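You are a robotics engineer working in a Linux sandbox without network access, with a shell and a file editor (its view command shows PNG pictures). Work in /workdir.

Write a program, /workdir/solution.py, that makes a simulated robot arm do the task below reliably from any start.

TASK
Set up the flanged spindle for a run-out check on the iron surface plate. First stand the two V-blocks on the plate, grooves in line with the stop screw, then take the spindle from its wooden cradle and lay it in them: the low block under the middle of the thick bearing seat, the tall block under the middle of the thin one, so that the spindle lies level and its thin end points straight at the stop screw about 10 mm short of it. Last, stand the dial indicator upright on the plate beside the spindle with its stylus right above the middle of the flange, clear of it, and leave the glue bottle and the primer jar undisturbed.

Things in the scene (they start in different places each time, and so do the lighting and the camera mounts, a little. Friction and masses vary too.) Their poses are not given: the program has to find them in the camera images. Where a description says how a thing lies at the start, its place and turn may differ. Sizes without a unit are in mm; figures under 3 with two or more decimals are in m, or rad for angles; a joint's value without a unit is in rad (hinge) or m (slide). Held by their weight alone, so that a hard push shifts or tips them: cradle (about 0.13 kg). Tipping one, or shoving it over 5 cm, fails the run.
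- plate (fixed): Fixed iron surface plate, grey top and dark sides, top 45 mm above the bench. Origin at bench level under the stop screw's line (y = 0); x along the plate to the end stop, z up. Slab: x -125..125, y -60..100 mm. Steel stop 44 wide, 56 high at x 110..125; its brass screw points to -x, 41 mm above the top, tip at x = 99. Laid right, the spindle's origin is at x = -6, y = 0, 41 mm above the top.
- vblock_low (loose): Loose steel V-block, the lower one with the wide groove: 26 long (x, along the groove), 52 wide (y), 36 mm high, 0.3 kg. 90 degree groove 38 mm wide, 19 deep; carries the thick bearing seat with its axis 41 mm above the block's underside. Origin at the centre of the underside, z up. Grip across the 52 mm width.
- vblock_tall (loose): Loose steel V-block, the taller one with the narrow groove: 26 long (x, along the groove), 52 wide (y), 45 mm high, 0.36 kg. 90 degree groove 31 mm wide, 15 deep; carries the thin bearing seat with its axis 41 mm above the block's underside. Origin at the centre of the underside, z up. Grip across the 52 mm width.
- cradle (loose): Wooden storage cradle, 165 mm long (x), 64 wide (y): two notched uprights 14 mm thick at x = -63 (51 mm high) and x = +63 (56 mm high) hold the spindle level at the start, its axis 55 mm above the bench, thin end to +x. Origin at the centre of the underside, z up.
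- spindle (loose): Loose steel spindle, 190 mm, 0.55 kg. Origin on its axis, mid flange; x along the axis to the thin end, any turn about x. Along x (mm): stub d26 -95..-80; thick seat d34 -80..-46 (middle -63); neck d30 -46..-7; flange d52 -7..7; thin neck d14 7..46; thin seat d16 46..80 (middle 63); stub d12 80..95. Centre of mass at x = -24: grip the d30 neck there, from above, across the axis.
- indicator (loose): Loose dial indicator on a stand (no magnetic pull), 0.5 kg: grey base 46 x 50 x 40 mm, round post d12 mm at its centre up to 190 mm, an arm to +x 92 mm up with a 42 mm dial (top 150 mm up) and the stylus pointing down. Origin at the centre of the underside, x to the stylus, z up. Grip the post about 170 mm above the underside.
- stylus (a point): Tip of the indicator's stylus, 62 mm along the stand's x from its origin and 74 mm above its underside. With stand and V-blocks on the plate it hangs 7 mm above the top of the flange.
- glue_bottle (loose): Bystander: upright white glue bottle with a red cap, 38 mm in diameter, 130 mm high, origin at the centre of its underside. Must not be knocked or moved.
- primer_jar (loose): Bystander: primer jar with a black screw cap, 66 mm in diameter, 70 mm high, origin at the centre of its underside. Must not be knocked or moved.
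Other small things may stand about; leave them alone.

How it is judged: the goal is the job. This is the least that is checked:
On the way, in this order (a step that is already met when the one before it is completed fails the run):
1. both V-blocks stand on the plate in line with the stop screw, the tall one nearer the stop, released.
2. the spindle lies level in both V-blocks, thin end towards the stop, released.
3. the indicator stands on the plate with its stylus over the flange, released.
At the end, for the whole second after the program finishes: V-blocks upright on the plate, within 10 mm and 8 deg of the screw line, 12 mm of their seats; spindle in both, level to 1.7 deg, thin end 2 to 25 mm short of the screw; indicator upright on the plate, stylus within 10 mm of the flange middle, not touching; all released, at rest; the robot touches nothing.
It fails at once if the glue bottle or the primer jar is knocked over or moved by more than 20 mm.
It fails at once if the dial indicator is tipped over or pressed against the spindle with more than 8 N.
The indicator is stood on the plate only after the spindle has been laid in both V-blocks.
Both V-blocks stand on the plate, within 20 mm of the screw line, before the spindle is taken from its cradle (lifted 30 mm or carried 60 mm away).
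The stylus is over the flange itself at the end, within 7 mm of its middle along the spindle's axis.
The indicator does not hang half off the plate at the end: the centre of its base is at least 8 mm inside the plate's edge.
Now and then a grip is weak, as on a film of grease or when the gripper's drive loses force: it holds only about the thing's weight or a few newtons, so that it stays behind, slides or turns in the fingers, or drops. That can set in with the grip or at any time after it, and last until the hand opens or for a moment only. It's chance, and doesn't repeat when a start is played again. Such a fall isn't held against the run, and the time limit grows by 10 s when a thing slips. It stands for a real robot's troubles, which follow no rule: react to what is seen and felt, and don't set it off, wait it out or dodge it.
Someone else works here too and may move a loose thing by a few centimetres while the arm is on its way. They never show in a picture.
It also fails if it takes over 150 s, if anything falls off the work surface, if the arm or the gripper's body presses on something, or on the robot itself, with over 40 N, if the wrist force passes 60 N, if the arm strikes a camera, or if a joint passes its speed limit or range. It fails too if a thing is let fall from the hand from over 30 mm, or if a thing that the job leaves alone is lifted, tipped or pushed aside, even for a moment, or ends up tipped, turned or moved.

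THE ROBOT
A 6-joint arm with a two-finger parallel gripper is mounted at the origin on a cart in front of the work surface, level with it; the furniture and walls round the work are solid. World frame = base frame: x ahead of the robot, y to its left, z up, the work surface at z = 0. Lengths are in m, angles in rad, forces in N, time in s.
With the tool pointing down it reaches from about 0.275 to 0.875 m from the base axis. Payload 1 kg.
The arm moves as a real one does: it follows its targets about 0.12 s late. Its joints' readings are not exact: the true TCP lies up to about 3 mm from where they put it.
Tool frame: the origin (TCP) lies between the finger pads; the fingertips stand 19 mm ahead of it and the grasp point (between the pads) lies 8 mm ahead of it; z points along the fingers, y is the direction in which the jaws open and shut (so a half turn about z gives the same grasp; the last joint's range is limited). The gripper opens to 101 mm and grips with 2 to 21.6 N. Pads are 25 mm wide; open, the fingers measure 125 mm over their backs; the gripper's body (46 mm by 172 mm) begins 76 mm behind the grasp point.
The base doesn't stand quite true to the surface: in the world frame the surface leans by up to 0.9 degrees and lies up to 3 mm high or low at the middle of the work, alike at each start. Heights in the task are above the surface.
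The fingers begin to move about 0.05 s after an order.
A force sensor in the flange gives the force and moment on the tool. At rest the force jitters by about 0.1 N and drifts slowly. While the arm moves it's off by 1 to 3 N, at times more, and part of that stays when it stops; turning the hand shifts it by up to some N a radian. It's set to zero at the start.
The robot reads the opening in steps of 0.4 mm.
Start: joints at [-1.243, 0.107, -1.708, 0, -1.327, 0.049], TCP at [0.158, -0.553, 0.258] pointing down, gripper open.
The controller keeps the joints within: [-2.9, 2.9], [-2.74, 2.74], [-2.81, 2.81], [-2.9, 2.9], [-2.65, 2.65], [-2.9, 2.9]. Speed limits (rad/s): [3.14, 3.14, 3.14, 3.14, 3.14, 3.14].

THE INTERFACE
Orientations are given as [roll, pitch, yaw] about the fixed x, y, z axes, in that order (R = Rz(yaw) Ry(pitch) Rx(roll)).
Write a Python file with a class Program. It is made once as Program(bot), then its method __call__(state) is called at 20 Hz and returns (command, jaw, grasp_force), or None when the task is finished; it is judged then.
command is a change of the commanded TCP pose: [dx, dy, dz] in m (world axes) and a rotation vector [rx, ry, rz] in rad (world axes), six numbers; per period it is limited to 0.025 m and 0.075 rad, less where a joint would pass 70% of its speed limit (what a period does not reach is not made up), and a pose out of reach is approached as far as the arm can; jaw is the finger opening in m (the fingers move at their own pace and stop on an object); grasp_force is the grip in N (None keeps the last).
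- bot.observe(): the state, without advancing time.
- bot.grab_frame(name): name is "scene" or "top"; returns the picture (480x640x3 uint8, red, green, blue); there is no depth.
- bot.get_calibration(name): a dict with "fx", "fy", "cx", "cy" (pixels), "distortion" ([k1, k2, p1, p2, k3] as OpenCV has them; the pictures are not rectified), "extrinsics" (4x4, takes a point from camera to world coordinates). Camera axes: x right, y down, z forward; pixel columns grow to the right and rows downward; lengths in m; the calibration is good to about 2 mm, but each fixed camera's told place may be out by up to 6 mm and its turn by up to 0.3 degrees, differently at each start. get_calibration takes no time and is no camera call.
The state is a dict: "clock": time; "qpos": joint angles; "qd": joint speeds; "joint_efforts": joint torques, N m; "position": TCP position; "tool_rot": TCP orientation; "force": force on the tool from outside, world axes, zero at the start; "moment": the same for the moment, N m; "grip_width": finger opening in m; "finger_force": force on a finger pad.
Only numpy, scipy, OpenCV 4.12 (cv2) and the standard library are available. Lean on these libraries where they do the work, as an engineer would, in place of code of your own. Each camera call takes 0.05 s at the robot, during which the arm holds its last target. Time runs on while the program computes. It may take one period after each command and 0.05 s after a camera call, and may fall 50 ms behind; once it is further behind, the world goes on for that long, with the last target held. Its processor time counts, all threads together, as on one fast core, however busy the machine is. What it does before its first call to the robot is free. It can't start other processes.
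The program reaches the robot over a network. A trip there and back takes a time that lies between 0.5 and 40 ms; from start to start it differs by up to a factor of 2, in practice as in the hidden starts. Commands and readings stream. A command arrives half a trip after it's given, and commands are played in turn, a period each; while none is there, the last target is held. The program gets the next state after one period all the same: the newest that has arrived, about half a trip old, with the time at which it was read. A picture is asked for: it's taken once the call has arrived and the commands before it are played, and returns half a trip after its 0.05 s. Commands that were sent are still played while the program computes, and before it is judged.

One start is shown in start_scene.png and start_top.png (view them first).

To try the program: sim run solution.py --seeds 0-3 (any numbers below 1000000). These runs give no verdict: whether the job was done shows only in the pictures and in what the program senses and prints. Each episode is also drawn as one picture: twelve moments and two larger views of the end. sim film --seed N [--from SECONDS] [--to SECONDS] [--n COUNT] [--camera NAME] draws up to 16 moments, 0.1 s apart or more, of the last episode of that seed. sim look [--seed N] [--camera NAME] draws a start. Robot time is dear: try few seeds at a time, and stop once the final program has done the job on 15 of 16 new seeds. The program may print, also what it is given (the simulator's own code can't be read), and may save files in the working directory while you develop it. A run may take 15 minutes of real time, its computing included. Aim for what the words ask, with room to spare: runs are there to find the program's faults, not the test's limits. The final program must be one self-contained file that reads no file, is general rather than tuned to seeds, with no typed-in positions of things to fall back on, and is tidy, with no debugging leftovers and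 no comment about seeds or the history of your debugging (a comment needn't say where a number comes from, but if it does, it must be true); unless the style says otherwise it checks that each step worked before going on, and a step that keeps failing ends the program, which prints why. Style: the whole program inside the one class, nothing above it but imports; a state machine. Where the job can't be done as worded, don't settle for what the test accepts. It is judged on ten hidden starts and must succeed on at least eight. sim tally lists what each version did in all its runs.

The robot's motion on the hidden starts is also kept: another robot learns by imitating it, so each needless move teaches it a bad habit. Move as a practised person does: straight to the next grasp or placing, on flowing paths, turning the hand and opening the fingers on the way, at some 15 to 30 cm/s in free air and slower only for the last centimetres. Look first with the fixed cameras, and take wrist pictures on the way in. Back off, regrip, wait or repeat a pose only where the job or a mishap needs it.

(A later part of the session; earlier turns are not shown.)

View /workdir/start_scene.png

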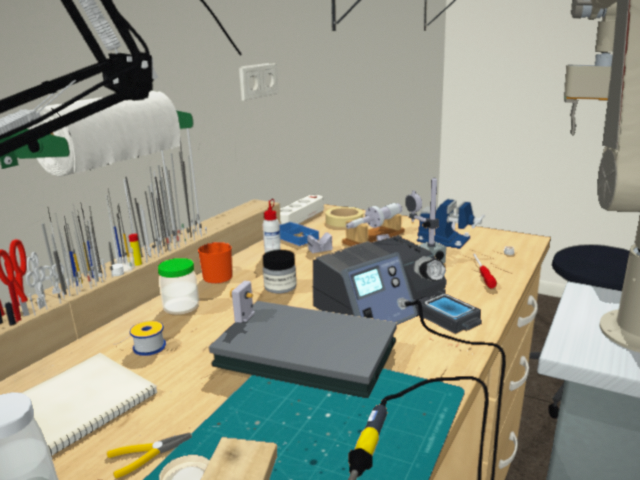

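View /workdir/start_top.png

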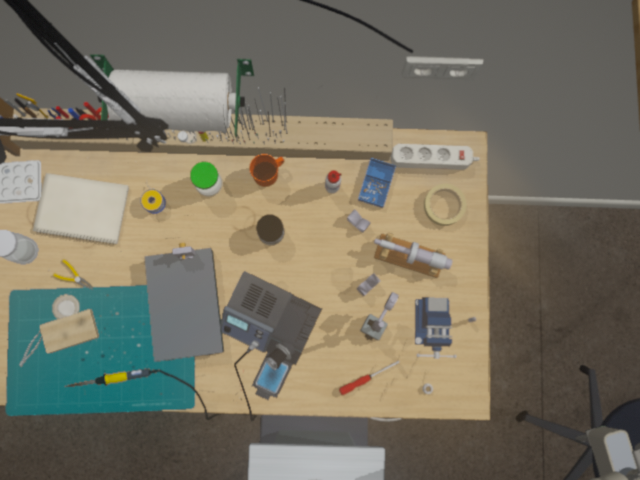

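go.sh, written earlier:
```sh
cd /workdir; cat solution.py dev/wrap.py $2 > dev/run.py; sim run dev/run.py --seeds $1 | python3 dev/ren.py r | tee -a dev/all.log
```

```bash
cd /workdir && wc -l solution.py && sed -n 1,480p solution.py
```

```bash
cd /workdir && sed -n 480,1000p solution.py
```

```bash
cd /workdir && cat dev/go.sh dev/wrap.py dev/inj.py; sim tally
```

```text
1037 solution.py
from collections import deque
from itertools import product
from types import SimpleNamespace

import cv2
import numpy as np
from scipy.ndimage import gaussian_filter1d
from scipy.spatial import ConvexHull
from scipy.spatial.transform import Rotation


class Program:
    """Sets up the spindle for a run-out check: V-blocks, then spindle, then dial indicator.

    A state machine. Each state is a generator that yields once per control period and returns
    the name of the next state:

        survey -> choose -> approach -> descend -> close -> carry -> release -> choose ... -> inspect

    A bump, an empty grip, a drop or a part that is not where it should be leads to 'recover',
    which looks for the part and goes back to 'choose'.

    A pose is [x, y, z, yaw, pitch] in the bench frame (z = 0 on the bench top). The hand's pose is
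    that of its grasp point, with z up the fingers and y along the jaws. The top camera's told
    pose is corrected during the work from where the gripper's white lid shows in its pictures.
    """

    # The robot and its cell
    PERIOD = 0.05
    PICTURE_AGE = 0.055
    BENCH_LEAN = Rotation.from_rotvec([0.0055, 0.002, 0])  # lean and height were measured by touch
    BENCH_ORIGIN = np.array([0, 0, 0.0025])
    START_TCP, START_YAW = np.array([0.158, -0.553, 0.258]), -1.292
    POINTING_DOWN = Rotation.from_euler('x', np.pi)
    TCP_ABOVE_GRASP = np.array([0, 0, 0.008])
    SHOULDER, UPPER_ARM, FOREARM, SIDE_OFFSET, HAND_LENGTH = 0.2645, 0.409, 0.547, 0.028, 0.290
    OVERHANG_CORNER = (0.68, 0.25)  # the wrist keeps out of the lamp's space beyond this x and y
    GRIP_FORCE = 21.6

    # Motion
    SPEED, ACCELERATION = 0.27, 0.8
    METRIC = np.array([1, 1, 1, 0.21, 0.21])  # path length per m and per rad
    CORNER, HEADROOM, LIFT = 0.026, 0.028, 0.05
    BUMP_FORCE = 8.0
    CLUTTER_HEIGHT = 0.115  # assumed for anything bulky that is not recognised
    CELL, GRID_ORIGIN, GRID_SIZE = 0.004, np.array([0.1, -0.7]), (225, 350)

    # The job
    BLOCKS = ('tall', 'low')
    WEIGHTS = {'tall': 3.5, 'low': 2.9, 'spindle': 5.4, 'indicator': 4.9}
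    PLATE_TOP = 0.045
    SEATS_ON_PLATE = {'tall': (0.057, 0, 0.045), 'low': (-0.069, 0, 0.045), 'spindle': (-0.006, 0, 0.086)}
    # how far a placed part may be seen off its place: along the plate, across it, turned
    TOLERANCES = {'tall': (0.0075, 0.006, 0.1), 'low': (0.0075, 0.006, 0.1),
                  'spindle': (0.006, 0.008, 0.08), 'indicator': (0.005, 0.0065, 0.4)}
    STYLUS = np.array([0.062, 0, 0.074])
    MAX_TRIES = 5

    def __init__(self, bot):
        self.bot = bot
        self.shapes = self.make_shapes()
        self.top, self.scene = self.make_camera('top'), self.make_camera('scene')
        self.camera_spread = np.diag([0.004] * 3 + [0.003] * 3) ** 2
        self.poses, self.seated, self.unchecked = {}, set(), set()
        self.tries = dict.fromkeys(self.WEIGHTS, 0)
        self.part = self.grasp = self.load = self.lost_at = None
        self.target = np.r_[self.START_TCP - self.BENCH_ORIGIN - self.TCP_ABOVE_GRASP, self.START_YAW, 0]
        self.sent = self.START_TCP, Rotation.from_euler('z', self.START_YAW) * self.POINTING_DOWN
        self.step, self.path, self.jaw = np.zeros(5), deque(), 0.1
        self.lift_forces = deque(maxlen=16)
        self.state, self.running = 'survey', self.survey()

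    def __call__(self, state):
        self.hand = self.hand_pose(*self.measured(state))
        self.width, self.finger_force = state['grip_width'], state['finger_force']
        self.lift_forces.append(state['force'][2])
        while self.state != 'finished':
            try:
                next(self.running)
                return self.command(), self.jaw, self.GRIP_FORCE
            except StopIteration as end:
                self.state = end.value
                if self.state != 'finished':
                    self.running = getattr(self, self.state)()
        return None

    # ---------------------------------------------------------------- states

    def survey(self):
        """Finds everything while the arm is still out of the way."""
        view = self.look(with_scene=True)
        missing = self.find_everything(view)
        if missing:
            return (yield from self.give_up(f'cannot find the {missing}'))
        self.first_view = view
        self.tie_scene_to_plate(view)
        self.map_obstacles()
        return 'choose'

    def choose(self):
        """Picks the next part and a grasp for it, and sets off."""
        blocks = sorted(set(self.BLOCKS) - self.seated, key=lambda name: (not self.on_plate(name), name != 'tall'))
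        waiting = blocks or [name for name in ('spindle', 'indicator') if name not in self.seated][:1]
        if not waiting:
            return 'inspect'
        for self.part in waiting:
            self.grasp = self.plan_grasp(self.part)
            if self.grasp:
                break
        else:
            return (yield from self.give_up(f'there is no free way to grasp the {self.part}'))
        if self.out_of_tries():
            return (yield from self.give_up(f'the {self.part} is not in place after {self.MAX_TRIES} tries'))
        self.move(self.grasp.pick)
        return 'approach'

    def approach(self):
        """Flies in and takes a last look just before the arm hides the part."""
        start, goal = self.hand[:3], self.grasp.pick[:3]
        while self.path and np.linalg.norm(self.hand[:3] - goal) > 0.125:
            ahead = self.hand + self.step
            if np.linalg.norm(ahead[:2] - goal[:2]) < 0.2 and self.covers(ahead, goal, 0.006):
                break
            if np.linalg.norm(self.hand[:3] - start) > 0.06:
                self.jaw = self.grasp.opening
            yield
        self.jaw = self.grasp.opening
        if self.on_plate(self.part) or self.covers(self.hand, goal, -0.01):
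            return 'descend'
        view = self.look()
        self.calibrate(view, 0.0025)
        moved, seen = self.review(view)
        yield
        if self.part not in seen:
            return self.lose(self.part, self.poses[self.part])
        self.map_obstacles()
        if moved:
            self.grasp = self.plan_grasp(self.part)
            if not self.grasp:
                return self.lose(self.part, self.poses[self.part])
            self.jaw = self.grasp.opening
            self.move(self.grasp.pick)
        else:
            self.grasp.pick = self.pick_pose(self.poses[self.part], self.grasp.option, self.grasp.pick[3])
            self.bend_path(self.grasp.pick)
        return 'descend'

    def descend(self):
        """Brings the open fingers down round the part."""
        while self.path:
            if self.push() > self.BUMP_FORCE:
                self.halt()
                return self.lose(self.part, self.poses[self.part])
            yield
        yield
        return 'close'

    def close(self):
        """Grips the part. While the fingers shut, the cameras check what was placed before."""
        self.jaw = 0
        yield
        yield
        view = self.look(with_scene=bool(self.unchecked))
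        self.calibrate(view, 0.001)
        setback = self.check_placed(view)
        if setback:
            yield from self.open_fingers()
            return setback
        for _ in range(20):
            yield
            if self.finger_force > 0.7 * self.GRIP_FORCE:
                break
        if abs(self.width - self.grasp.option.width) > 0.004:
            yield from self.open_fingers()
            return self.lose(self.part, self.poses[self.part])
        pose, pick = self.poses[self.part], self.grasp.pick
        pick[:3] = self.hand[:3]
        jaw_axis = self.matrix(pick)[:, 1]
        pose[:3] += jaw_axis * ((pick[:3] - pose[:3]) @ jaw_axis)
        self.load = self.local(self.placed(np.vstack(self.shapes[self.part]), pose), pick)
        return 'carry'

    def carry(self):
        """Takes the part to its place and lowers it until the plate or the blocks bear it."""
        part, grasp = self.part, self.grasp
        end = self.destination(part, grasp.stopover)
        end[3] = grasp.end_yaw + self.wrap(end[3] - grasp.end_yaw, np.pi)
        goal = self.carried(grasp.pick, self.poses[part], end)
        self.map_obstacles(without=part)
        self.move(goal, press=0.01)
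        trimmed = False
        while True:
            yield
            if self.has_dropped():
                return self.lose(part, self.hand)
            if self.finger_force < 0.7 * self.GRIP_FORCE and np.linalg.norm(self.hand[:3] - grasp.pick[:3]) < 0.03:
                return 'regrip'
            above = self.hand[2] - goal[2]
            if np.linalg.norm(self.hand[:2] - goal[:2]) < 0.02 and above < 0.04 and self.step[2] < 0:
                if self.push() > (0.8 * self.WEIGHTS[part] if above < 0.012 else self.BUMP_FORCE):
                    break
                if above < 0.01 and self.path and not trimmed:
                    self.bend_path(self.path[-1] + np.r_[self.target[:2] - self.hand[:2], 0, 0, 0])
                    trimmed = True
            if not self.path:
                return (yield from self.give_up(f'the {part} met no support at its place'))
        self.halt()
        end[:2] += self.hand[:2] - goal[:2]
        self.poses[part], self.load = end, None
        if not grasp.stopover:
            self.seated.add(part)
            self.unchecked.add(part)
        return 'release'

    def regrip(self):
        """The grip has lost force just after lift-off: sets the part back and opens, to grip afresh."""
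        self.target, self.step = self.hand.copy(), np.zeros(5)
        self.move(self.grasp.pick, straight=True)
        while self.path and self.push() < self.BUMP_FORCE:
            yield
            if self.has_dropped():
                return self.lose(self.part, self.hand)
        self.halt()
        yield
        yield
        self.load = None
        self.map_obstacles()
        yield from self.open_fingers()
        if self.out_of_tries():
            return (yield from self.give_up(f'the grip on the {self.part} keeps failing'))
        self.move(self.grasp.pick, straight=True)
        return 'descend'

    def release(self):
        """Lets go. While the fingers open, the top camera sees the rest of the bench."""
        self.jaw = self.grasp.opening
        yield
        view = self.look()
        self.calibrate(view, 0.001)
        self.review(view)
        self.map_obstacles()
        yield from self.open_fingers()
        return 'choose'

    def inspect(self):
        """Draws the hand back and checks the finished set-up."""
        yield from self.step_aside(self.poses['indicator'][:3] + [0, 0, 0.04], 0.02)
        return self.check_placed(self.look(with_scene=True)) or 'finished'

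    def recover(self):
        """Clears the view of where the part was lost and finds it, first nearby, then anywhere."""
        spot = np.r_[self.lost_at[:2], 0.04]
        for margin, reach in ((0.06, 0.08), (0.25, 0.3)):
            yield from self.step_aside(spot, margin)
            view = self.look(with_scene=True)
            self.calibrate(view, 0.001)
            pose = self.find_lost(view, self.part, spot, reach)
            if pose is not None:
                self.poses[self.part] = pose
                self.review(view)
                if self.is_in_place(self.part, pose):
                    self.seated.add(self.part)
                elif self.part == 'spindle':
                    self.unchecked.update(self.BLOCKS)
                self.map_obstacles()
                return 'choose'
        return (yield from self.give_up(f'the {self.part} is lost, or lies in a way it cannot be picked up'))

    # ---------------------------------------------------------------- steps shared by the states

    def give_up(self, reason):
        print(f'Stopped in state "{self.state}": {reason}.')
        self.halt()
        yield
        return 'finished'

    def out_of_tries(self):
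        self.tries[self.part] += 1
        return self.tries[self.part] > self.MAX_TRIES

    def has_dropped(self):
        return self.width < self.grasp.option.width - 0.003

    def lose(self, name, where):
        """Notes that the part is no longer where it was thought to be, but somewhere near where."""
        self.part, self.lost_at = name, where[:3].copy()
        self.jaw, self.load = self.grasp.opening, None
        self.seated.discard(name)
        self.unchecked.discard(name)
        self.map_obstacles()
        return 'recover'

    def open_fingers(self):
        self.jaw = self.grasp.opening
        for _ in range(12):
            if self.width > self.grasp.option.width + 0.008:
                break
            yield

    def step_aside(self, point, margin):
        """Moves to the nearest free hand pose that leaves the point in the top camera's view."""
        for distance, angle in product(np.arange(0, 0.5, 0.04), np.radians([90, -90, 135, -135, 45, -45, 180])):
            goal = np.r_[self.hand[:2] + distance * np.array([np.cos(angle), np.sin(angle)]), 0, self.target[3], 0]
            goal[3] += self.wrist_turn(goal) - np.clip(self.wrist_turn(goal), -2.4, 2.4)
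            goal[2] = max(self.floor(goal[None])[0], self.hand[2], 0.12)
            if self.reachable(goal) and not self.covers(goal, point, margin):
                self.move(goal)
                break
        while self.path:
            yield
        for _ in range(3):
            yield

    def check_placed(self, view):
        """Checks the newly placed parts in both cameras; returns the state to go to if one is wrong."""
        sights = self.sights(view) if self.unchecked else []
        for name in sorted(self.unchecked):
            pose = self.poses[name]
            clear = [sight for sight in sights if self.share_shown(name, sight.camera, sight.hidden) > 0.6]
            if name in self.BLOCKS and len(self.seated) == 1 and self.is_other_block(name, clear):
                self.poses['low'], self.poses['tall'] = self.poses['tall'], self.poses['low']
                self.seated, self.unchecked, self.block_certainty = set(), set(), np.inf
                return 'choose'
            if len(clear) < len(sights):
                continue
            score, seen = self.measure(sights, name)
            if name == 'indicator':
                self.poses['spindle'] = self.measure(sights, 'spindle')[1]
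            self.dbg2 = name, score, self.local(seen[:3], pose)[:2] * 1000, seen[3] - pose[3], self.misplacement(name, seen) * 1000
            if score < 0.3:
                return self.lose(name, pose)
            self.unchecked.discard(name)
            if not self.is_in_place(name, seen):
                self.poses[name] = seen
                self.seated.discard(name)
                self.map_obstacles()
                return 'choose'
            # Across the jaws the hand knows best where it left a part; along them the cameras know as much.
            error = self.local(seen[:3], pose)
            pose[:3] = seen[:3] if np.linalg.norm(error) > 0.005 else self.placed(error * [0.5, 0, 0], pose)
        return None

    # ---------------------------------------------------------------- where the parts belong

    def destination(self, name, stopover=False):
        """The part's seat, or for a fallen block a stopover on the plate from which it can be stood up."""
        plate = self.poses['plate']
        if name == 'indicator':
            pose = np.r_[self.poses['spindle'][:2], self.PLATE_TOP, plate[3] - np.pi / 2, 0]
            pose[:2] -= (self.matrix(pose) @ self.STYLUS)[:2]
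            return pose
        pose = np.r_[self.placed(np.array(self.SEATS_ON_PLATE[name]), plate), plate[3], 0]
        if stopover:
            return pose + np.r_[self.matrix(plate) @ [0, 0.025, 0.013], np.pi / 2, np.pi / 2]
        if name == 'spindle':
            low, tall = self.poses['low'][:2], self.poses['tall'][:2]
            axis = (tall - low) / np.linalg.norm(tall - low)
            pose[:2], pose[3] = low + axis * ((pose[:2] - low) @ axis), np.arctan2(axis[1], axis[0])
        return pose

    def misplacement(self, name, pose):
        """How far the points that matter lie from where they belong, in the plate's axes."""
        marks = {'spindle': [(-0.063, 0, 0), (0.063, 0, 0)], 'indicator': [self.STYLUS]}.get(name, [(0, 0, 0)])
        errors = self.placed(np.array(marks), pose) - self.placed(np.array(marks), self.destination(name))
        return np.abs(errors @ self.matrix(self.poses['plate'])).max(0)

    def is_in_place(self, name, pose):
        turn = abs(self.wrap(pose[3] - self.destination(name)[3], np.pi))
        along, across, angle = self.TOLERANCES[name]
        return pose[4] == 0 and turn < angle and np.all(self.misplacement(name, pose) < (along, across, 0.003))

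    def on_plate(self, name):
        x, y, _ = self.local(self.poses[name][:3], self.poses['plate'])
        return abs(x) < 0.125 and -0.06 < y < 0.1

    # ---------------------------------------------------------------- grasps

    def grasp_options(self, name):
        """Ways to grip the part as it lies now, the easiest first."""
        def option(awkward, point, width, gap, tilt=0.0, turn=0.0):
            return SimpleNamespace(awkward=awkward, point=np.array(point), width=width, gap=gap, tilt=tilt, turn=turn)

        pitch = self.poses[name][4]
        if name == 'spindle':
            return [option(30 * (0.038 - gap), (-0.026, 0, -0.003), 0.030, gap, tilt=pitch) for gap in (0.038, 0.02)]
        if name == 'indicator':
            return [option(0, (0, 0, 0.169), 0.012, 0.038, turn=turn) for turn in (0, np.pi / 2)]
        options, taller = [], 0.003 * (name == 'tall')
        for gap in (0.03, 0.018):
            narrow = 30 * (0.03 - gap)
            if pitch:
                options += [option(narrow + abs(tilt - 0.785), (-0.007, 0, 0.021 + taller), 0.052, gap, tilt)
                            for tilt in (0.785, 0.65, 0.92, 0, 0.3, -0.3, -0.6)]
                continue
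            for tilt in (0, -0.25, 0.25, -0.45, 0.45, -0.62, 0.62):
                awkward = narrow + 6 * abs(tilt)
                options += [option(awkward + 60 * up, (0, 0, 0.025 + taller + up), 0.052, gap, tilt) for up in (0, 0.006)]
                # A grip across the block's length is kept for when neighbours leave no room across its width.
                options.append(option(awkward + 6, (0, 0, 0.02 + 2 * taller), 0.026, gap, tilt, np.pi / 2))
        return sorted(options, key=lambda option: option.awkward)

    def pick_pose(self, pose, option, near_yaw):
        """The hand pose for a grasp option, out of its two half turns the one nearer near_yaw."""
        yaw = pose[3] + option.turn
        half_turns = np.round((near_yaw - yaw) / np.pi)
        return np.r_[self.placed(option.point, pose), yaw + np.pi * half_turns, option.tilt * (-1) ** half_turns]

    def carried(self, pick, pose, end):
        """The hand pose that brings a part, gripped at pose from pick, to end."""
        axes = self.matrix(end) @ self.matrix(pose).T @ self.matrix(pick)
        yaw = pick[3] + end[3] - pose[3]
        tilt = np.arctan2(-axes[2, 0], axes[2, 2])
        return np.r_[self.placed(self.local(pick[:3], pose), end), yaw, tilt]

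    def plan_grasp(self, name):
        """The grasp that best joins clearance, an upright hand and little turning; None if there is none."""
        pose = self.poses[name]
        layers = self.distance_layers(self.height_map(without=name))
        ends = []
        for stopover in (False, True) if name in self.BLOCKS and pose[4] else (False,):
            end = self.destination(name, stopover)
            symmetry = np.pi if name in self.BLOCKS and not stopover else 2 * np.pi
            short = self.wrap(end[3] - pose[3], symmetry)
            for turn in (short, short - np.copysign(symmetry, short)):
                ends.append((abs(turn) + 5 * stopover, stopover, np.r_[end[:3], pose[3] + turn, end[4]]))
        best, best_cost = None, np.inf
        for option in self.grasp_options(name):
            if option.awkward > best_cost:
                break
            body = self.hand_points(option.width + option.gap)
            for half_turn in (0, -np.pi, np.pi):
                pick = self.pick_pose(pose, option, self.target[3] + half_turn)
                clearance = self.clearance(layers, self.placed(body, pick))
                cost = option.awkward + 700 * max(0.016 - clearance, 0) + abs(pick[3] - self.target[3])
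                if clearance < 0.003 or cost > best_cost or not self.reachable(pick):
                    continue
                for extra, stopover, end in ends:
                    place = self.carried(pick, pose, end)
                    if (cost + extra < best_cost and abs(place[4]) < 0.95 and self.reachable(place)
                            and self.clearance(layers, self.placed(body, place)) > 0.003):
                        best_cost = cost + extra
                        best = SimpleNamespace(option=option, opening=option.width + option.gap, pick=pick,
                                               stopover=stopover, end_yaw=end[3], clearance=clearance)
        return best

    @staticmethod
    def hand_points(opening):
        """Points on the fingers and on the gripper's body, in the hand's frame."""
        fingers = product((-0.0125, 0, 0.0125), (-1, 1), (0, 0.013), (-0.011, 0.02, 0.05))
        body = product((-0.023, 0, 0.023), np.linspace(-0.086, 0.086, 13), (0.076, 0.11, 0.155))
        return np.array([(x, side * (opening / 2 + y), z) for x, side, y, z in fingers] + list(body))

    # ---------------------------------------------------------------- the arm

    def measured(self, state):
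        """The grasp point and the hand's rotation on the bench, as the robot reads them."""
        to_bench = self.BENCH_LEAN.inv()
        rotation = to_bench * Rotation.from_euler('xyz', state['tool_rot']) * self.POINTING_DOWN
        return to_bench.apply(state['position'] - self.BENCH_ORIGIN) - rotation.apply(self.TCP_ABOVE_GRASP), rotation

    def hand_pose(self, position, rotation):
        yaw, tilt, _ = rotation.as_euler('ZYX')
        return np.r_[position, self.target[3] + self.wrap(yaw - self.target[3]), tilt]

    def push(self):
        """Upward force on the hand beyond what it has lately been."""
        return self.lift_forces[-1] - np.median(self.lift_forces)

    def arm(self, hand):
        """The wrist point, the elbow point and the three wrist joint angles for a hand pose."""
        axes = self.matrix(hand)
        wrist = hand[:3] + self.HAND_LENGTH * axes[:, 2]
        radius, rise = np.hypot(*wrist[:2]), wrist[2] - self.SHOULDER
        swing = np.arctan2(wrist[1], wrist[0]) + np.arctan2(self.SIDE_OFFSET, radius)
        span = np.hypot(radius, rise)
        bend = (span ** 2 + self.UPPER_ARM ** 2 - self.FOREARM ** 2) / (2 * span * self.UPPER_ARM)
        lift = np.arctan2(rise, radius) + np.arccos(np.clip(bend, -1, 1))
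        out, up = self.UPPER_ARM * np.cos(lift), self.UPPER_ARM * np.sin(lift)
        elbow = np.r_[wrist[:2] * out / radius, self.SHOULDER + up]
        forearm = self.matrix([0, 0, 0, swing, np.arctan2(radius - out, rise - up)])
```

```text
        forearm = self.matrix([0, 0, 0, swing, np.arctan2(radius - out, rise - up)])
        return wrist, elbow, Rotation.from_matrix(forearm.T @ axes * [-1, 1, -1]).as_euler('ZYZ')

    @staticmethod
    def wrist_turn(hand):
        """The last joint's angle for an upright hand, not wrapped."""
        return np.arctan2(hand[1], hand[0]) - hand[3]

    def reachable(self, hand):
        wrist, _, (roll, bend, turn) = self.arm(hand)
        in_cell = 0.28 < np.hypot(*wrist[:2]) < 0.80 and not np.all(wrist[:2] > self.OVERHANG_CORNER)
        return in_cell and abs(roll) < 1.3 and 0.45 < bend < 2.3 and abs(turn) < 2.7 and abs(self.wrist_turn(hand)) < 3

    # ---------------------------------------------------------------- motion

    def command(self):
        """Advances along the path by one period and returns the change of the commanded pose."""
        previous, self.target = self.target, self.path.popleft() if self.path else self.target
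        self.step = self.target - previous
        position = self.BENCH_LEAN.apply(self.placed(self.TCP_ABOVE_GRASP, self.target)) + self.BENCH_ORIGIN
        rotation = self.BENCH_LEAN * Rotation.from_matrix(self.matrix(self.target)) * self.POINTING_DOWN
        shift, turn = position - self.sent[0], (rotation * self.sent[1].inv()).as_rotvec()
        shift *= 0.024 / max(np.linalg.norm(shift), 0.024)
        turn *= 0.073 / max(np.linalg.norm(turn), 0.073)
        self.sent = self.sent[0] + shift, Rotation.from_rotvec(turn) * self.sent[1]
        return np.r_[shift, turn]

    def halt(self):
        """Stops at once and takes back any downward travel that the arm has not made yet."""
        self.path.clear()
        self.target = np.r_[self.target[:2], max(self.target[2], self.hand[2] - 0.0005), self.target[3:]]
        self.step = np.zeros(5)

    def move(self, goal, press=0.0, straight=False):
        """Plans a rounded path over the obstacles to goal, and on below it by press, blended with the present motion."""
        braking = np.linalg.norm(self.step * self.METRIC) / self.PERIOD ** 2 / self.ACCELERATION
        run_out = self.step * braking / 2
        start = self.target + run_out
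        between = start if straight else self.flight(start, goal)
        points = self.rounded(np.vstack([start, between, goal - [0, 0, press, 0, 0]]))
        lengths = np.linalg.norm(np.diff(points, axis=0) * self.METRIC, axis=1)
        done = np.cumsum(lengths) - lengths / 2
        left = lengths.sum() - done
        leaving = 0.025 + 5 * done if braking < 1 else self.SPEED
        arriving = 0.02 + 3.5 * np.maximum(left - press - 0.002, 0) if press else 0.04 + 4 * left
        speed = np.minimum(np.sqrt(2 * self.ACCELERATION * np.minimum(done, left)) + 1e-6, self.SPEED)
        speed = np.minimum(speed, np.minimum(leaving, arriving))
        times = np.r_[0, np.cumsum(lengths / speed)] / self.PERIOD
        ticks = np.arange(1, max(times[-1], braking) + 1)
        samples = np.stack([np.interp(ticks, times, column) for column in points.T], 1)
        self.path = deque(samples - np.outer(np.maximum(1 - ticks / max(braking, 1e-6), 0) ** 2, run_out))

    def bend_path(self, goal):
        """Eases a small change of the goal into what is left of the path."""
        path = np.array(self.path or [self.target])
        share = np.minimum(np.arange(1, len(path) + 1) / max(0.45 * len(path), 1), 1)
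        self.path = deque(path + np.outer(share ** 2 * (3 - 2 * share), goal - path[-1]))

    def rounded(self, corners, spacing=0.002):
        along = np.r_[0, np.cumsum(np.linalg.norm(np.diff(corners, axis=0) * self.METRIC, axis=1) + 1e-9)]
        stations = np.linspace(0, along[-1], int(along[-1] / spacing) + 3)
        points = np.stack([np.interp(stations, along, column) for column in corners.T], 1)
        pad = int(4 * self.CORNER / spacing) + 1
        points = np.pad(points, ((pad, pad), (0, 0)), 'reflect', reflect_type='odd')
        return gaussian_filter1d(points, self.CORNER / spacing, axis=0)[pad:-pad]

    def flight(self, start, goal):
        """The lowest arch from above start to above goal that clears all obstacles."""
        share = np.linspace(0, 1, 41)
        track = start + np.outer(share, goal - start)
        floor = np.maximum(self.floor(track), track[:, 2] + (0 if self.load is None else self.LIFT))
        corners = ConvexHull(np.r_[np.c_[share, floor], [[0, -1], [1, -1]]]).vertices
        arch = np.sort(corners[corners < len(share)])
        track[:, 2] = np.interp(share, share[arch], floor[arch])
        return track

    def floor(self, track):
        """For each hand pose, the least height at which the hand and its load pass over things."""
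        body = [self.hand_points(opening) for opening in (0.012, 0.08)]
        body = np.vstack(body if self.load is None else [*body, self.load])
        points = np.array([self.placed(body, hand) for hand in track])
        return (self.heights_near[self.cells(points)] - points[..., 2]).max(1) + track[:, 2] + self.HEADROOM

    # ---------------------------------------------------------------- obstacles

    def cells(self, points):
        index = ((points[..., :2] - self.GRID_ORIGIN) / self.CELL + 0.5).astype(int)
        return index[..., 0].clip(0, self.GRID_SIZE[0] - 1), index[..., 1].clip(0, self.GRID_SIZE[1] - 1)

    def map_obstacles(self, without=None):
        """Heights of the unrecognised clutter, and of everything within 24 mm of each cell."""
        x, y = np.indices(self.GRID_SIZE) * self.CELL + self.GRID_ORIGIN[:, None, None]
        self.clutter = np.zeros(self.GRID_SIZE, np.float32)
        solid = np.ones(self.GRID_SIZE, bool)
        for z, height in ((0, 0.05), (0.05, self.CLUTTER_HEIGHT)):
            solid &= self.sample(self.clutter_mask, self.project(np.dstack([x, y, np.full_like(x, z)]))) > 0
            self.clutter[solid] = height
        self.heights_near = cv2.dilate(self.height_map(without), cv2.getStructuringElement(cv2.MORPH_ELLIPSE, (13, 13)))

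    def height_map(self, without):
        heights = self.clutter.copy()
        for name in self.poses.keys() - {without}:
            for piece in self.shapes[name]:
                points = self.placed(piece, self.poses[name])
                corners = (16 * (points[:, 1::-1] - self.GRID_ORIGIN[::-1]) / self.CELL).astype(np.int32)
                level = 0.005 * np.ceil(points[:, 2].max() / 0.005 - 0.01)
                layer = cv2.fillConvexPoly(np.zeros_like(heights), cv2.convexHull(corners), level, shift=4)
                np.maximum(heights, layer, out=heights)
        return heights

    def distance_layers(self, heights):
        return [(level, self.CELL * cv2.distanceTransform((heights < level).astype(np.uint8), cv2.DIST_L2, 5))
                for level in np.unique(heights)[1:]]

    def clearance(self, layers, points):
        cells = self.cells(points)
        return min(np.hypot(distance[cells], np.maximum(points[:, 2] - level, 0)).min() for level, distance in layers)

    # ---------------------------------------------------------------- pictures

    def look(self, with_scene=False):
        """A top picture sorted by colour, with the hand's pose at the moment it was taken."""
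        before = self.bot.observe()
        picture = self.bot.grab_frame('top')
        after = self.bot.observe()
        view = self.colours(picture)
        view.scene = self.bot.grab_frame('scene') if with_scene else None
        share = 1 - self.PICTURE_AGE / max(after['clock'] - before['clock'], self.PERIOD)
        (p0, r0), (p1, r1) = self.measured(before), self.measured(after)
        view.rotation = Rotation.from_rotvec(share * (r1 * r0.inv()).as_rotvec()) * r0
        view.hand = self.hand_pose(p0 + share * (p1 - p0), view.rotation)
        return view

    def colours(self, picture):
        """Tells grey steel from yellow wood by hue, which shadows leave alone, after taking off the haze."""
        x, y = np.meshgrid(np.linspace(0.3, 0.8, 60), np.linspace(-0.35, 0.35, 80))
        u, v = self.project(np.c_[x.ravel(), y.ravel(), np.zeros(x.size)]).astype(int).T
        veil = cv2.blur(picture, (121, 121)).astype(np.float32)
        haze = float(np.percentile((picture[v, u] / veil[v, u]).min(1), 0.5))
        self.haze = haze
        red, green, blue = cv2.split(cv2.log(np.maximum(picture - haze * veil, 0) + 6))
        warmth = red - blue
        wood_warmth = np.median(warmth[v, u][warmth[v, u] > 0.25])
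        grey_warmth = max(wood_warmth - 0.45, 0.02)
        tone = (warmth - grey_warmth) / (wood_warmth - grey_warmth)
        light = cv2.exp(green - np.median(green[v, u][tone[v, u] > 0.7]))
        steel = np.clip(1 - tone, 0, 1) * np.clip(3 + tone / 0.3, 0, 1) * (green - (red + blue) / 2 < 0.15)
        redness = red - green - np.abs(green - blue)
        return SimpleNamespace(picture=picture, light=light, tone=tone, steel=steel, redness=redness,
                               on_wood=steel - np.clip(tone, 0, 1))

    @staticmethod
    def feature(view, name):
        """An image that is near 1 on the named thing and near -1 round it."""
        if name == 'plate':
            flat = np.exp(-np.abs(cv2.Laplacian(view.light, -1, ksize=3)) / 0.15)
            return view.steel * (flat + np.clip(5 * view.light - 2, 0, 1)) - 1
        if name == 'jar':
            return np.clip(2 - 4 * view.light, -1, 1) - np.clip(view.tone - 2, 0, 1)
        if name == 'bottle':
            return np.clip(8 * view.redness - 1.2, -1, 1)
        return view.on_wood

    def template(self, name):
        """The pieces that the thing's feature shows: of the plate its top face, of the bottle its cap."""
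        return self.shapes[name][:1] if name in ('plate', 'bottle') else self.shapes[name]

    def sights(self, view):
        """For both cameras: the edges that are new since the first pictures, and what the arm hides."""
        self.scene.centre = self.scene.centre + self.plate_pixel - self.project(self.plate_middle(), self.scene)
        pairs = (self.top, view.picture, self.first_view.picture), (self.scene, view.scene, self.first_view.scene)
        return [SimpleNamespace(camera=camera, edges=self.edges(self.log_grey(now) - self.log_grey(first)),
                                hidden=self.arm_mask(view.hand, camera=camera)) for camera, now, first in pairs]

    @staticmethod
    def log_grey(picture):
        return cv2.log(cv2.cvtColor(picture, cv2.COLOR_RGB2GRAY).astype(np.float32) + 10)

    @staticmethod
    def edges(image):
        """Edge directions as doubled angles, so that neither an edge's sign nor its contrast counts."""
        gx, gy = cv2.Sobel(image, -1, 1, 0, scale=1 / 8), cv2.Sobel(image, -1, 0, 1, scale=1 / 8)
        energy = cv2.GaussianBlur(gx * gx + gy * gy, (0, 0), 1.5) + 0.015 ** 2
        return cv2.merge([(gx * gx - gy * gy) / energy, 2 * gx * gy / energy])

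    def arm_shape(self, hand, with_gripper=True):
        wrist, elbow, _ = self.arm(hand)
        back = (elbow - wrist) / np.linalg.norm(elbow - wrist)
        left = np.cross(back, self.matrix(hand)[:, 2])
        left /= np.linalg.norm(left)
        forearm = np.array([back, left, np.cross(back, left)])
        gripper = self.shapes['gripper'] if with_gripper else self.shapes['gripper'][:1]
        return [wrist + piece @ forearm for piece in self.shapes['forearm']] + [self.placed(piece, hand) for piece in gripper]

    def arm_mask(self, hand, with_gripper=True, camera=None):
        return self.silhouette(self.arm_shape(hand, with_gripper), np.zeros(5), camera)

    def covers(self, hand, point, margin):
        """Whether the arm comes within margin of hiding the point from the top camera."""
        hulls = (cv2.convexHull(self.project(piece).astype(np.float32)) for piece in self.arm_shape(hand))
        gap = -max(cv2.pointPolygonTest(hull, self.project(point), True) for hull in hulls)
        return gap < margin * self.pixels_per_metre(point)

    def share_shown(self, name, camera, hidden):
        points, _ = self.outline(self.shapes[name], self.poses[name], camera)
        return 1 - self.sample(hidden, self.project(self.placed(points, self.poses[name]), camera)[None]).mean()

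    # ---------------------------------------------------------------- finding things

    def find_everything(self, view):
        """Finds all poses and the clutter; returns the name of a thing that is missing, if any."""
        foreign = ((view.tone < 0.55) | (view.tone > 2)).astype(np.uint8)
        taken = np.zeros_like(foreign)
        # name, height of its origin, turns to try, least score
        for name, z, turn, needed in (('plate', 0, np.pi, 0.4), ('spindle', 0.055, 2 * np.pi, 0.5), ('indicator', 0, 2 * np.pi, 0.45),
                                      ('jar', 0, 0.1, 0.4), ('bottle', 0, 0.1, 0.4), ('low', 0, np.pi, 0.35), ('tall', 0, np.pi, 0.35)):
            shape = self.template(name)
            skipped = taken
            if name in self.BLOCKS:
                solid = cv2.morphologyEx(foreign & ~taken, cv2.MORPH_CLOSE, np.ones((5, 5), np.uint8))
                skipped = taken | cv2.morphologyEx(solid, cv2.MORPH_OPEN, np.ones((23, 23), np.uint8))
            feature = self.feature(view, name) * (1 - skipped)
            _, pose = self.search(feature, shape, np.array([0.55, 0, z, 0, 0]), 0.45, np.arange(0, turn, 0.14))
            score, pose = self.search(feature, shape, pose, 0.02, pose[3] + 0.05 * np.arange(-2, 3))
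            self.scores = {**getattr(self, 'scores', {}), name: score}
            if score < needed:
                return name
            if name == 'plate':
                pose = self.fit_plate(view, pose)
            elif name in self.WEIGHTS:
                pose = self.refine(view.on_wood, shape, pose)
            self.poses[name] = pose
            taken = taken | self.silhouette(self.shapes[name], pose)
        lead = self.tall_look(view, self.poses['tall']) - self.tall_look(view, self.poses['low'])
        if lead < 0:
            self.poses['low'], self.poses['tall'] = self.poses['tall'], self.poses['low']
        self.block_certainty = abs(lead)
        self.poses['cradle'] = self.poses['spindle'] * [1, 1, 0, 1, 1]
        taken |= self.silhouette(self.shapes['cradle'], self.poses['cradle'])
        foreign[cv2.dilate(taken, np.ones((7, 7), np.uint8)) > 0] = 0
        self.clutter_mask = cv2.morphologyEx(foreign, cv2.MORPH_OPEN, np.ones((3, 3), np.uint8))
        return None

    def fit_plate(self, view, pose):
        """Fits the plate's top face, and turns it so that the stop is at its +x end."""
        face, stop = self.shapes['plate'][:1], self.shapes['plate'][1:2]
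        colour = np.median(view.picture[self.silhouette(face, pose) > 0], axis=0)
        unlike = np.abs(view.picture - colour).max(2).astype(np.float32)
        pose = self.refine(-np.minimum(unlike, 50), face, pose)
        other_way = np.r_[self.placed(np.array([0, 0.04, 0]), pose), pose[3] + np.pi, 0]
        detail = np.abs(cv2.Laplacian(unlike, -1, ksize=3))
< truncated lines 252-269 >
...block to be the other one, against what its top looked like."""
        pose, other = self.poses[name], 'low' if name == 'tall' else 'tall'
        side = [sight for sight in sights if sight.camera is self.scene]
        if not side:
            return False
        own_fit, other_fit = (self.match_edges(side, self.shapes[kind], pose, 0.004, pose[3:4])[0] for kind in (name, other))
        self.dbg3 = own_fit, other_fit, self.block_certainty
        return other_fit - own_fit > 0.3 * self.block_certainty

    def feature_for(self, view, name, hidden):
        """The thing's feature image, blank on the arm, the clutter and the other things."""
        blank = hidden | self.clutter_mask
        for other in self.poses.keys() - {name, 'cradle'}:
            blank |= self.silhouette(self.shapes[other], self.poses[other])
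        return self.feature(view, name) * (1 - blank), blank

    def review(self, view):
        """Finds the loose things on the bench again; returns whether one has moved, and which were seen."""
        hidden = self.arm_mask(view.hand)
        moved, seen = False, set()
        for name in ('jar', 'bottle', *self.WEIGHTS):
            if self.on_plate(name) or (name != self.part and self.share_shown(name, self.top, hidden) < 0.8):
                continue
            shape, before = self.template(name), self.poses[name]
            feature, blank = self.feature_for(view, name, hidden)
            score, pose = self.search(feature, shape, before, 0.055, before[3:4])
            if score < 0.5 or np.linalg.norm(pose - before) > 0.004:
                score, pose = self.search(feature, shape, before, 0.055, before[3] + 0.1 * np.arange(-4, 5))
            if name == self.part: self.dbg4 = score, (pose - before) * 1000, np.linalg.norm(view.hand[:3] - before[:3])
            if score < (0.3 if name == self.part else 0.5):
                continue
            seen.add(name)
            if name in self.WEIGHTS:
                pose = self.refine(view.on_wood, shape, pose, blank)
            else:
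                pose[3] = before[3]
            if np.linalg.norm((pose - before) * [1, 1, 1, 0.03, 0]) > 0.005:
                moved, self.poses[name] = True, pose
                if name == 'spindle' and pose[4] == 0:
                    self.poses['cradle'] = pose * [1, 1, 0, 1, 1]
        return moved, seen

    def find_lost(self, view, name, spot, reach):
        """The part's pose within reach of the spot, on the bench or on the plate, upright or fallen; None if not found."""
        shape, before = self.shapes[name], self.poses[name]
        # height of the origin and pitch for each way the part can rest on a flat top
        rests = {'spindle': [(0.0267, -0.123)], 'indicator': [(0, 0)]}.get(name, [(0, 0), (0.013, np.pi / 2)])
        yaws = np.arange(0, 2 * np.pi, 0.13)
        feature, blank = self.feature_for(view, name, self.arm_mask(view.hand))
        found = [self.search(feature, shape, np.r_[spot[:2], z, 0, pitch], reach, yaws) for z, pitch in rests]
        if not self.on_plate(name):
            score, pose = self.search(feature, shape, before, 0.02, before[3] + 0.05 * np.arange(-3, 4))
            found.append((score + 0.08 * (name == 'spindle'), pose))
        score, pose = max(found, key=lambda fit: fit[0])
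        self.dbg5 = [found]
        if score > 0.45:
            _, pose = self.search(feature, shape, pose, 0.01, pose[3] + 0.04 * np.arange(-3, 4))
            return self.refine(view.on_wood, shape, pose, blank)
        sights, seat = self.sights(view), self.destination(name)
        found = [self.match_edges(sights, shape, seat, 0.03, seat[3] + 0.03 * np.arange(-4, 5))]
        for z, pitch in rests:
            _, pose = self.match_edges(sights, shape, np.r_[spot[:2], self.PLATE_TOP + z, 0, pitch], min(reach, 0.15), yaws)
            found.append(self.match_edges(sights, shape, pose, 0.01, pose[3] + 0.03 * np.arange(-3, 4)))
        score, pose = max(found, key=lambda fit: fit[0])
        self.dbg5.append(found)
        return pose if score > 0.4 else None

    # ---------------------------------------------------------------- camera corrections

    def calibrate(self, view, accuracy):
        """Kalman update of the top camera's pose from the gripper's lid; what it saw before moves along."""
        hand, lid = np.r_[view.hand[:3], 0, 0], [view.rotation.apply(self.shapes['lid'][0])]
        middle = lid[0].mean(0)
        expected = self.placed(middle, hand)
        scale = self.pixels_per_metre(expected)
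        nudged = np.array([self.project(expected, self.nudged(self.top, change)) for change in 1e-4 * np.eye(6)])
        jacobian = (nudged - self.project(expected)).T / 1e-4
        spread = jacobian @ self.camera_spread @ jacobian.T + np.eye(2) * (accuracy * scale) ** 2
        feature, hidden = view.steel ** 2 * view.light, self.arm_mask(view.hand, with_gripper=False)
        score, pose = self.search(feature, lid, hand, 0.004 + 3 * np.sqrt(spread.max()) / scale, [0], hidden)
        pose = self.refine(feature, lid, pose, hidden, free=(0, 1))
        miss = self.project(self.placed(middle, pose)) - self.project(expected)
        self.dbg = score, (pose - hand)[:2] * 1000, miss @ np.linalg.solve(spread, miss)
        if score < 0.1 or miss @ np.linalg.solve(spread, miss) > 20:
            return
        gain = self.camera_spread @ jacobian.T @ np.linalg.inv(spread)
        self.camera_spread -= gain @ jacobian @ self.camera_spread
        pixels = {name: self.project(pose[:3]) for name, pose in self.poses.items() if name not in self.seated}
        self.top = self.nudged(self.top, gain @ miss)
        for name, pixel in pixels.items():
            self.poses[name][:2] = self.unproject(pixel, self.poses[name][2])

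    def tie_scene_to_plate(self, view):
        """Notes where the plate shows in the scene picture, so that both cameras agree about it."""
        edges = self.edges(self.log_grey(view.scene))
        sight = SimpleNamespace(camera=self.scene, edges=edges, hidden=np.zeros((480, 640), np.uint8))
        plate = self.poses['plate']
        seen = [self.match_edges([sight], self.shapes['plate'][:2], plate, 0.04, plate[3:4])[1]]
        self.plate_pixel = self.project(self.plate_middle() + seen[0][:3] - plate[:3], self.scene)

    def plate_middle(self):
        return self.placed(self.shapes['plate'][0].mean(0), self.poses['plate'])

    # ---------------------------------------------------------------- matching shapes to pictures

    def search(self, feature, shape, near, reach, yaws, hidden=None):
        """Score and pose, within reach of near, where the top picture's feature is high on the shape and low round it."""
        vertices = np.vstack(shape)
        middle = np.r_[near[:2], self.placed(vertices, near)[:, 2].mean()]
        span = int(reach * self.pixels_per_metre(middle))
        best = -1, near.copy()
        for yaw in yaws:
            pose = np.r_[near[:3], yaw, near[4]]
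            pixels = self.project(self.placed(vertices, pose))
            low, high = pixels.min(0).astype(int) - 4, pixels.max(0).astype(int) + 6
            if low.min() < 0 or np.any(high > (640, 480)):
                continue
            box = np.s_[low[1]:high[1], low[0]:high[0]]
            inside = self.silhouette(shape, pose)[box]
            ring = cv2.dilate(inside, np.ones((7, 7), np.uint8)) - inside
            if hidden is not None:
                inside, ring = inside & ~hidden[box], ring & ~hidden[box]
            kernel = (inside / max(inside.sum(), 1) - ring / max(ring.sum(), 1)).astype(np.float32) / 2
            first, last = np.maximum(low - span, 0), high + span
            window = feature[first[1]:last[1], first[0]:last[0]]
            _, score, _, at = cv2.minMaxLoc(cv2.matchTemplate(window, kernel, cv2.TM_CCORR))
            if score > best[0]:
                pose[:2] = self.unproject(self.project(middle) + first + at - low, middle[2])
                best = score, pose
        return best

    def refine(self, feature, shape, pose, hidden=None, free=(0, 1, 3)):
        """Moves the pose until its outline in the top picture lies where the feature falls off outwards."""
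        pose, offsets = pose.copy(), np.arange(-3.5, 3.6, 0.25)
        for width in (2.5, 1.5, 1.0):
            points, normals = self.outline(shape, pose)
            pixels = self.project(self.placed(points, pose))
            across = pixels[:, None] + offsets[:, None] * normals[:, None]
            profile = self.sample(feature, across, cv2.INTER_LINEAR)
            fall = np.maximum(profile[:, :-4] - profile[:, 4:], 0) ** 2 * np.exp(-(offsets[2:-2] / width) ** 2 / 8) + 1e-9
            gap = fall @ offsets[2:-2] / fall.sum(1)
            weight = fall.max(1) ** 0.25
            if hidden is not None:
                weight *= 1 - self.sample(hidden, across).max(1)
            moved = [self.project(self.placed(points, pose + 1e-4 * np.eye(5)[axis])) for axis in free]
            jacobian = ((moved - pixels) * normals).sum(2).T / 1e-4
            step = np.zeros(len(free))
            for _ in range(4):
                robust = weight / np.hypot(1, 2 * (gap - jacobian @ step) / width)
                step = np.linalg.lstsq(jacobian * robust[:, None], gap * robust, rcond=1e-3)[0]
            pose[list(free)] += step
        return pose

    def match_edges(self, sights, shape, near, reach, yaws):
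        """Score and pose, within reach of near, where the shape's outline lies best on the edges in all sights."""
        steps = np.linspace(-reach, reach, 2 * min(int(reach / 0.0007), 60) + 1)
        shifts = np.dstack([*np.meshgrid(steps, steps), np.zeros((len(steps), len(steps)))])
        middle = np.r_[near[:2], self.placed(np.vstack(shape), near)[:, 2].mean()]
        slides = [self.project(middle + shifts, sight.camera) - self.project(middle, sight.camera) for sight in sights]
        best = -1, near.copy()
        for yaw in yaws:
            pose = np.r_[near[:3], yaw, near[4]]
            scores = np.mean([self.edge_scores(sight, shape, pose, slide) for sight, slide in zip(sights, slides)], axis=0)
            at = np.unravel_index(scores.argmax(), scores.shape)
            if scores[at] > best[0]:
                best = scores[at], pose + np.r_[shifts[at], 0, 0]
        return best

    def edge_scores(self, sight, shape, pose, slides):
        """Mean agreement of the outline with the picture's edges, for each slide of it in pixels."""
        points, normals = self.outline(shape, pose, sight.camera)
        pixels = self.project(self.placed(points, pose), sight.camera).round().astype(int)
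        shown = self.sample(sight.hidden, pixels[None])[0] == 0
        low, span = pixels.min(0), int(np.abs(slides).max()) + 3
        size = pixels.max(0) - low + 1
        kernel = np.zeros((size[1], size[0], 2), np.float32)
        nx, ny = normals[shown].T
        np.add.at(kernel, tuple((pixels[shown] - low).T[::-1]), np.c_[nx * nx - ny * ny, 2 * nx * ny] / max(shown.sum(), 1))
        window = cv2.warpAffine(sight.edges, np.c_[np.eye(2), span - low], size + 2 * span, flags=cv2.INTER_NEAREST)
        return self.sample(cv2.matchTemplate(window, kernel, cv2.TM_CCORR), slides + span, cv2.INTER_CUBIC)

    def silhouette(self, shape, pose, camera=None):
        mask = np.zeros((480, 640), np.uint8)
        for piece in shape:
            pixels = 16 * self.project(self.placed(piece, pose), camera)
            cv2.fillConvexPoly(mask, cv2.convexHull(pixels.round().astype(np.int32)), 1, shift=4)
        return mask

    def outline(self, shape, pose, camera=None):
        """Points of the shape on its outline in the picture, a pixel apart, and the outward normals there."""
        borders, points, normals = [], [], []
        for piece in shape:
            pixels = self.project(self.placed(piece, pose), camera).astype(np.float32)
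            tails = cv2.convexHull(pixels, returnPoints=False).ravel()
            heads = np.roll(tails, -1)
            lengths = np.linalg.norm(pixels[heads] - pixels[tails], axis=1)
            outward = (pixels[heads] - pixels[tails])[:, ::-1] * [1, -1] / lengths[:, None]
            ends = np.cumsum(lengths)
            stations = np.arange(0.5, ends[-1])
            side = np.searchsorted(ends, stations)
            back = ((ends[side] - stations) / lengths[side])[:, None]
            points.append(piece[tails[side]] * back + piece[heads[side]] * (1 - back))
            normals.append(outward[side])
            borders.append((outward, (pixels[tails] * outward).sum(1)))
        points, normals = np.vstack(points), np.vstack(normals)
        beside = self.project(self.placed(points, pose), camera) + 1.5 * normals
        outside = np.all([(beside @ outward.T > limits).any(1) for outward, limits in borders], axis=0)
        return points[outside], normals[outside]

    @staticmethod
    def sample(image, pixels, interpolation=cv2.INTER_NEAREST):
        return cv2.remap(image, pixels.astype(np.float32), None, interpolation)

    # ---------------------------------------------------------------- geometry

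    def make_camera(self, name):
        told = self.bot.get_calibration(name)
        place, to_bench = np.array(told['extrinsics']), self.BENCH_LEAN.inv().as_matrix()
        return SimpleNamespace(eye=to_bench @ (place[:3, 3] - self.BENCH_ORIGIN), axes=to_bench @ place[:3, :3],
                               focal=np.array([told['fx'], told['fy']]), centre=np.array([told['cx'], told['cy']]),
                               barrel=told['distortion'][0])

    @staticmethod
    def nudged(camera, change):
        eye, axes = camera.eye + change[:3], Rotation.from_rotvec(change[3:]).as_matrix() @ camera.axes
        return SimpleNamespace(**{**vars(camera), 'eye': eye, 'axes': axes})

    def project(self, points, camera=None):
        camera = camera or self.top
        seen = (points - camera.eye) @ camera.axes
        flat = seen[..., :2] / seen[..., 2:]
        return flat * (1 + camera.barrel * (flat[..., :1] ** 2 + flat[..., 1:] ** 2)) * camera.focal + camera.centre

    def unproject(self, pixel, z):
        """The x and y at height z behind a pixel of the top picture."""
        flat = cv2.undistortPoints(((pixel - self.top.centre) / self.top.focal)[None], np.eye(3), np.r_[self.top.barrel, 0, 0, 0])
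        ray = self.top.axes @ np.r_[flat.ravel(), 1]
        return self.top.eye[:2] + ray[:2] * (z - self.top.eye[2]) / ray[2]

    def pixels_per_metre(self, point):
        return self.top.focal[0] / (self.top.eye[2] - point[2])

    @staticmethod
    def wrap(angle, period=2 * np.pi):
        return (angle + period / 2) % period - period / 2

    @staticmethod
    def matrix(pose):
        cy, sy, cp, sp = np.cos(pose[3]), np.sin(pose[3]), np.cos(pose[4]), np.sin(pose[4])
        return np.array([[cy * cp, -sy, cy * sp], [sy * cp, cy, sy * sp], [-sp, 0, cp]])

    def placed(self, points, pose):
        return points @ self.matrix(pose).T + pose[:3]
```

```text
cd /workdir; cat solution.py dev/wrap.py $2 > dev/run.py; sim run dev/run.py --seeds $1 | python3 dev/ren.py r | tee -a dev/all.log

import pickle, time, sys
Base = Program
class Rec:
    def __init__(s, bot, own): s.bot, s.own = bot, own
    def get_calibration(s, n): return s.bot.get_calibration(n)
    def observe(s): return s.bot.observe()
    def grab_frame(s, n):
        b = s.bot.observe(); f = s.bot.grab_frame(n); o = s.own
        o.rec['shots'].append(dict(cam=n, im=f, before=b, state=s.bot.observe(), mode=o.state, part=o.part, poses={k: v.copy() for k, v in o.poses.items()}, top=o.top, seated=set(o.seated), target=o.target.copy()))
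        return f
class Program(Base):
    def __init__(self, bot):
        self.rec = dict(shots=[], log=[], top_cal=bot.get_calibration('top'), scene_cal=bot.get_calibration('scene'))
        np.set_printoptions(precision=3, suppress=True, linewidth=200, legacy='1.25')
        self.lines=[]; self.brief=[]; self.now=0; self.ended=False; self.hand=np.zeros(5)
        Base.__init__(self, Rec(bot, self))
    def __setattr__(self, k, v):
        if k.startswith('dbg'):
            self.lines.append('      %s %s' % (k, v))
            if k=='dbg2': self.brief.append('[%s %.2f d%s off%s]'%(v[0][:2],v[1],v[2].round(1),v[4][:2].round(1)))
            if k=='dbg4': self.brief.append('(look %.2f @%.3f)'%(v[0],v[2]))
            if k=='dbg3': self.brief.append('(id %.2f/%.2f)'%v[:2])
        if k=='state':
            g=getattr(self,'grasp',None)
            self.lines.append('%.2f %s %s %s %s' % (self.now, v, self.part, self.hand, g and (g.pick, g.opening, round(g.clearance,3), g.stopover)))
            if v in('approach','recover','regrip','finished'): self.brief.append('%.1f:%s/%s'%(self.now,v[:3],self.part and self.part[:2]))
        object.__setattr__(self, k, v)
    def __call__(self, s):
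        t = time.process_time(); self.now=s['clock']
        try: out = Base.__call__(self, s)
        except Exception:
            import traceback; traceback.print_exc(file=sys.stdout); out = None
        self.rec['log'].append(dict(s=s, target=self.target.copy(), pos=self.hand[:3].copy(), mode=self.state, part=self.part, jaw=self.jaw, cpu=time.process_time() - t))
        if out is None:
            self.rec['lines']=self.lines; self.rec['poses']=self.poses; self.rec['top']=self.top
            self.bot.grab_frame('top'); self.bot.grab_frame('scene')
            print(' '.join(self.brief))
            f = '/workdir/data/g_%d.pkl' % time.time_ns(); pickle.dump(self.rec, open(f, 'wb')); print('FILE', f)
        return out
    def command(self):
        if self.state=='carry' and self.part==WHAT and not getattr(self,'injected',0):
            if not hasattr(self,'n0') :
                self.n0=len(self.path); self.frac=np.random.default_rng(int(abs(self.poses['plate'][0])*1e4)//10).uniform(LO,HI)
            if len(self.path)<self.n0*self.frac: self.jaw=self.grasp.option.width+0.006; self.k=getattr(self,'k',0)+1
            if getattr(self,'k',0)>3: self.jaw=0; self.injected=1
        return Base.command(self)
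version 1, dev/grab.py: 2 runs, on seeds 0-1; peak wrist force 0 N, highest fall 0 mm, largest shift of a thing to be left alone 0 mm
version 2, dev/grab.py: 60 runs, on seeds 0-59; peak wrist force 0 N, highest fall 0 mm, largest shift of a thing to be left alone 0 mm
version 3, dev/tour.py: 1 runs, on seeds 3; peak wrist force 2 N, highest fall 0 mm, largest shift of a thing to be left alone 0 mm
version 4, dev/touch.py: 2 runs, on seeds 5-6; peak wrist force 14 N, highest fall 0 mm, largest shift of a thing to be left alone 0 mm
version 5, dev/run.py: 2 runs, on seeds 0-1; peak wrist force 9 N, highest fall 0 mm, largest shift of a thing to be left alone 8 mm
version 6, dev/run.py: 10 runs, on seeds 2-11; peak wrist force 9 N, highest fall 0 mm, largest shift of a thing to be left alone 8 mm
version 7, dev/run.py: 6 runs, on seeds 12-17; peak wrist force 6 N, highest fall 107 mm, largest shift of a thing to be left alone 0 mm
version 8, dev/run.py: 6 runs, on seeds 2-3,7-10; peak wrist force 8 N, highest fall 0 mm, largest shift of a thing to be left alone 6 mm
version 9, dev/run.py: 5 runs, on seeds 12-16; peak wrist force 8 N, highest fall 124 mm, largest shift of a thing to be left alone 5 mm
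The program as it stands hasn't run.
```

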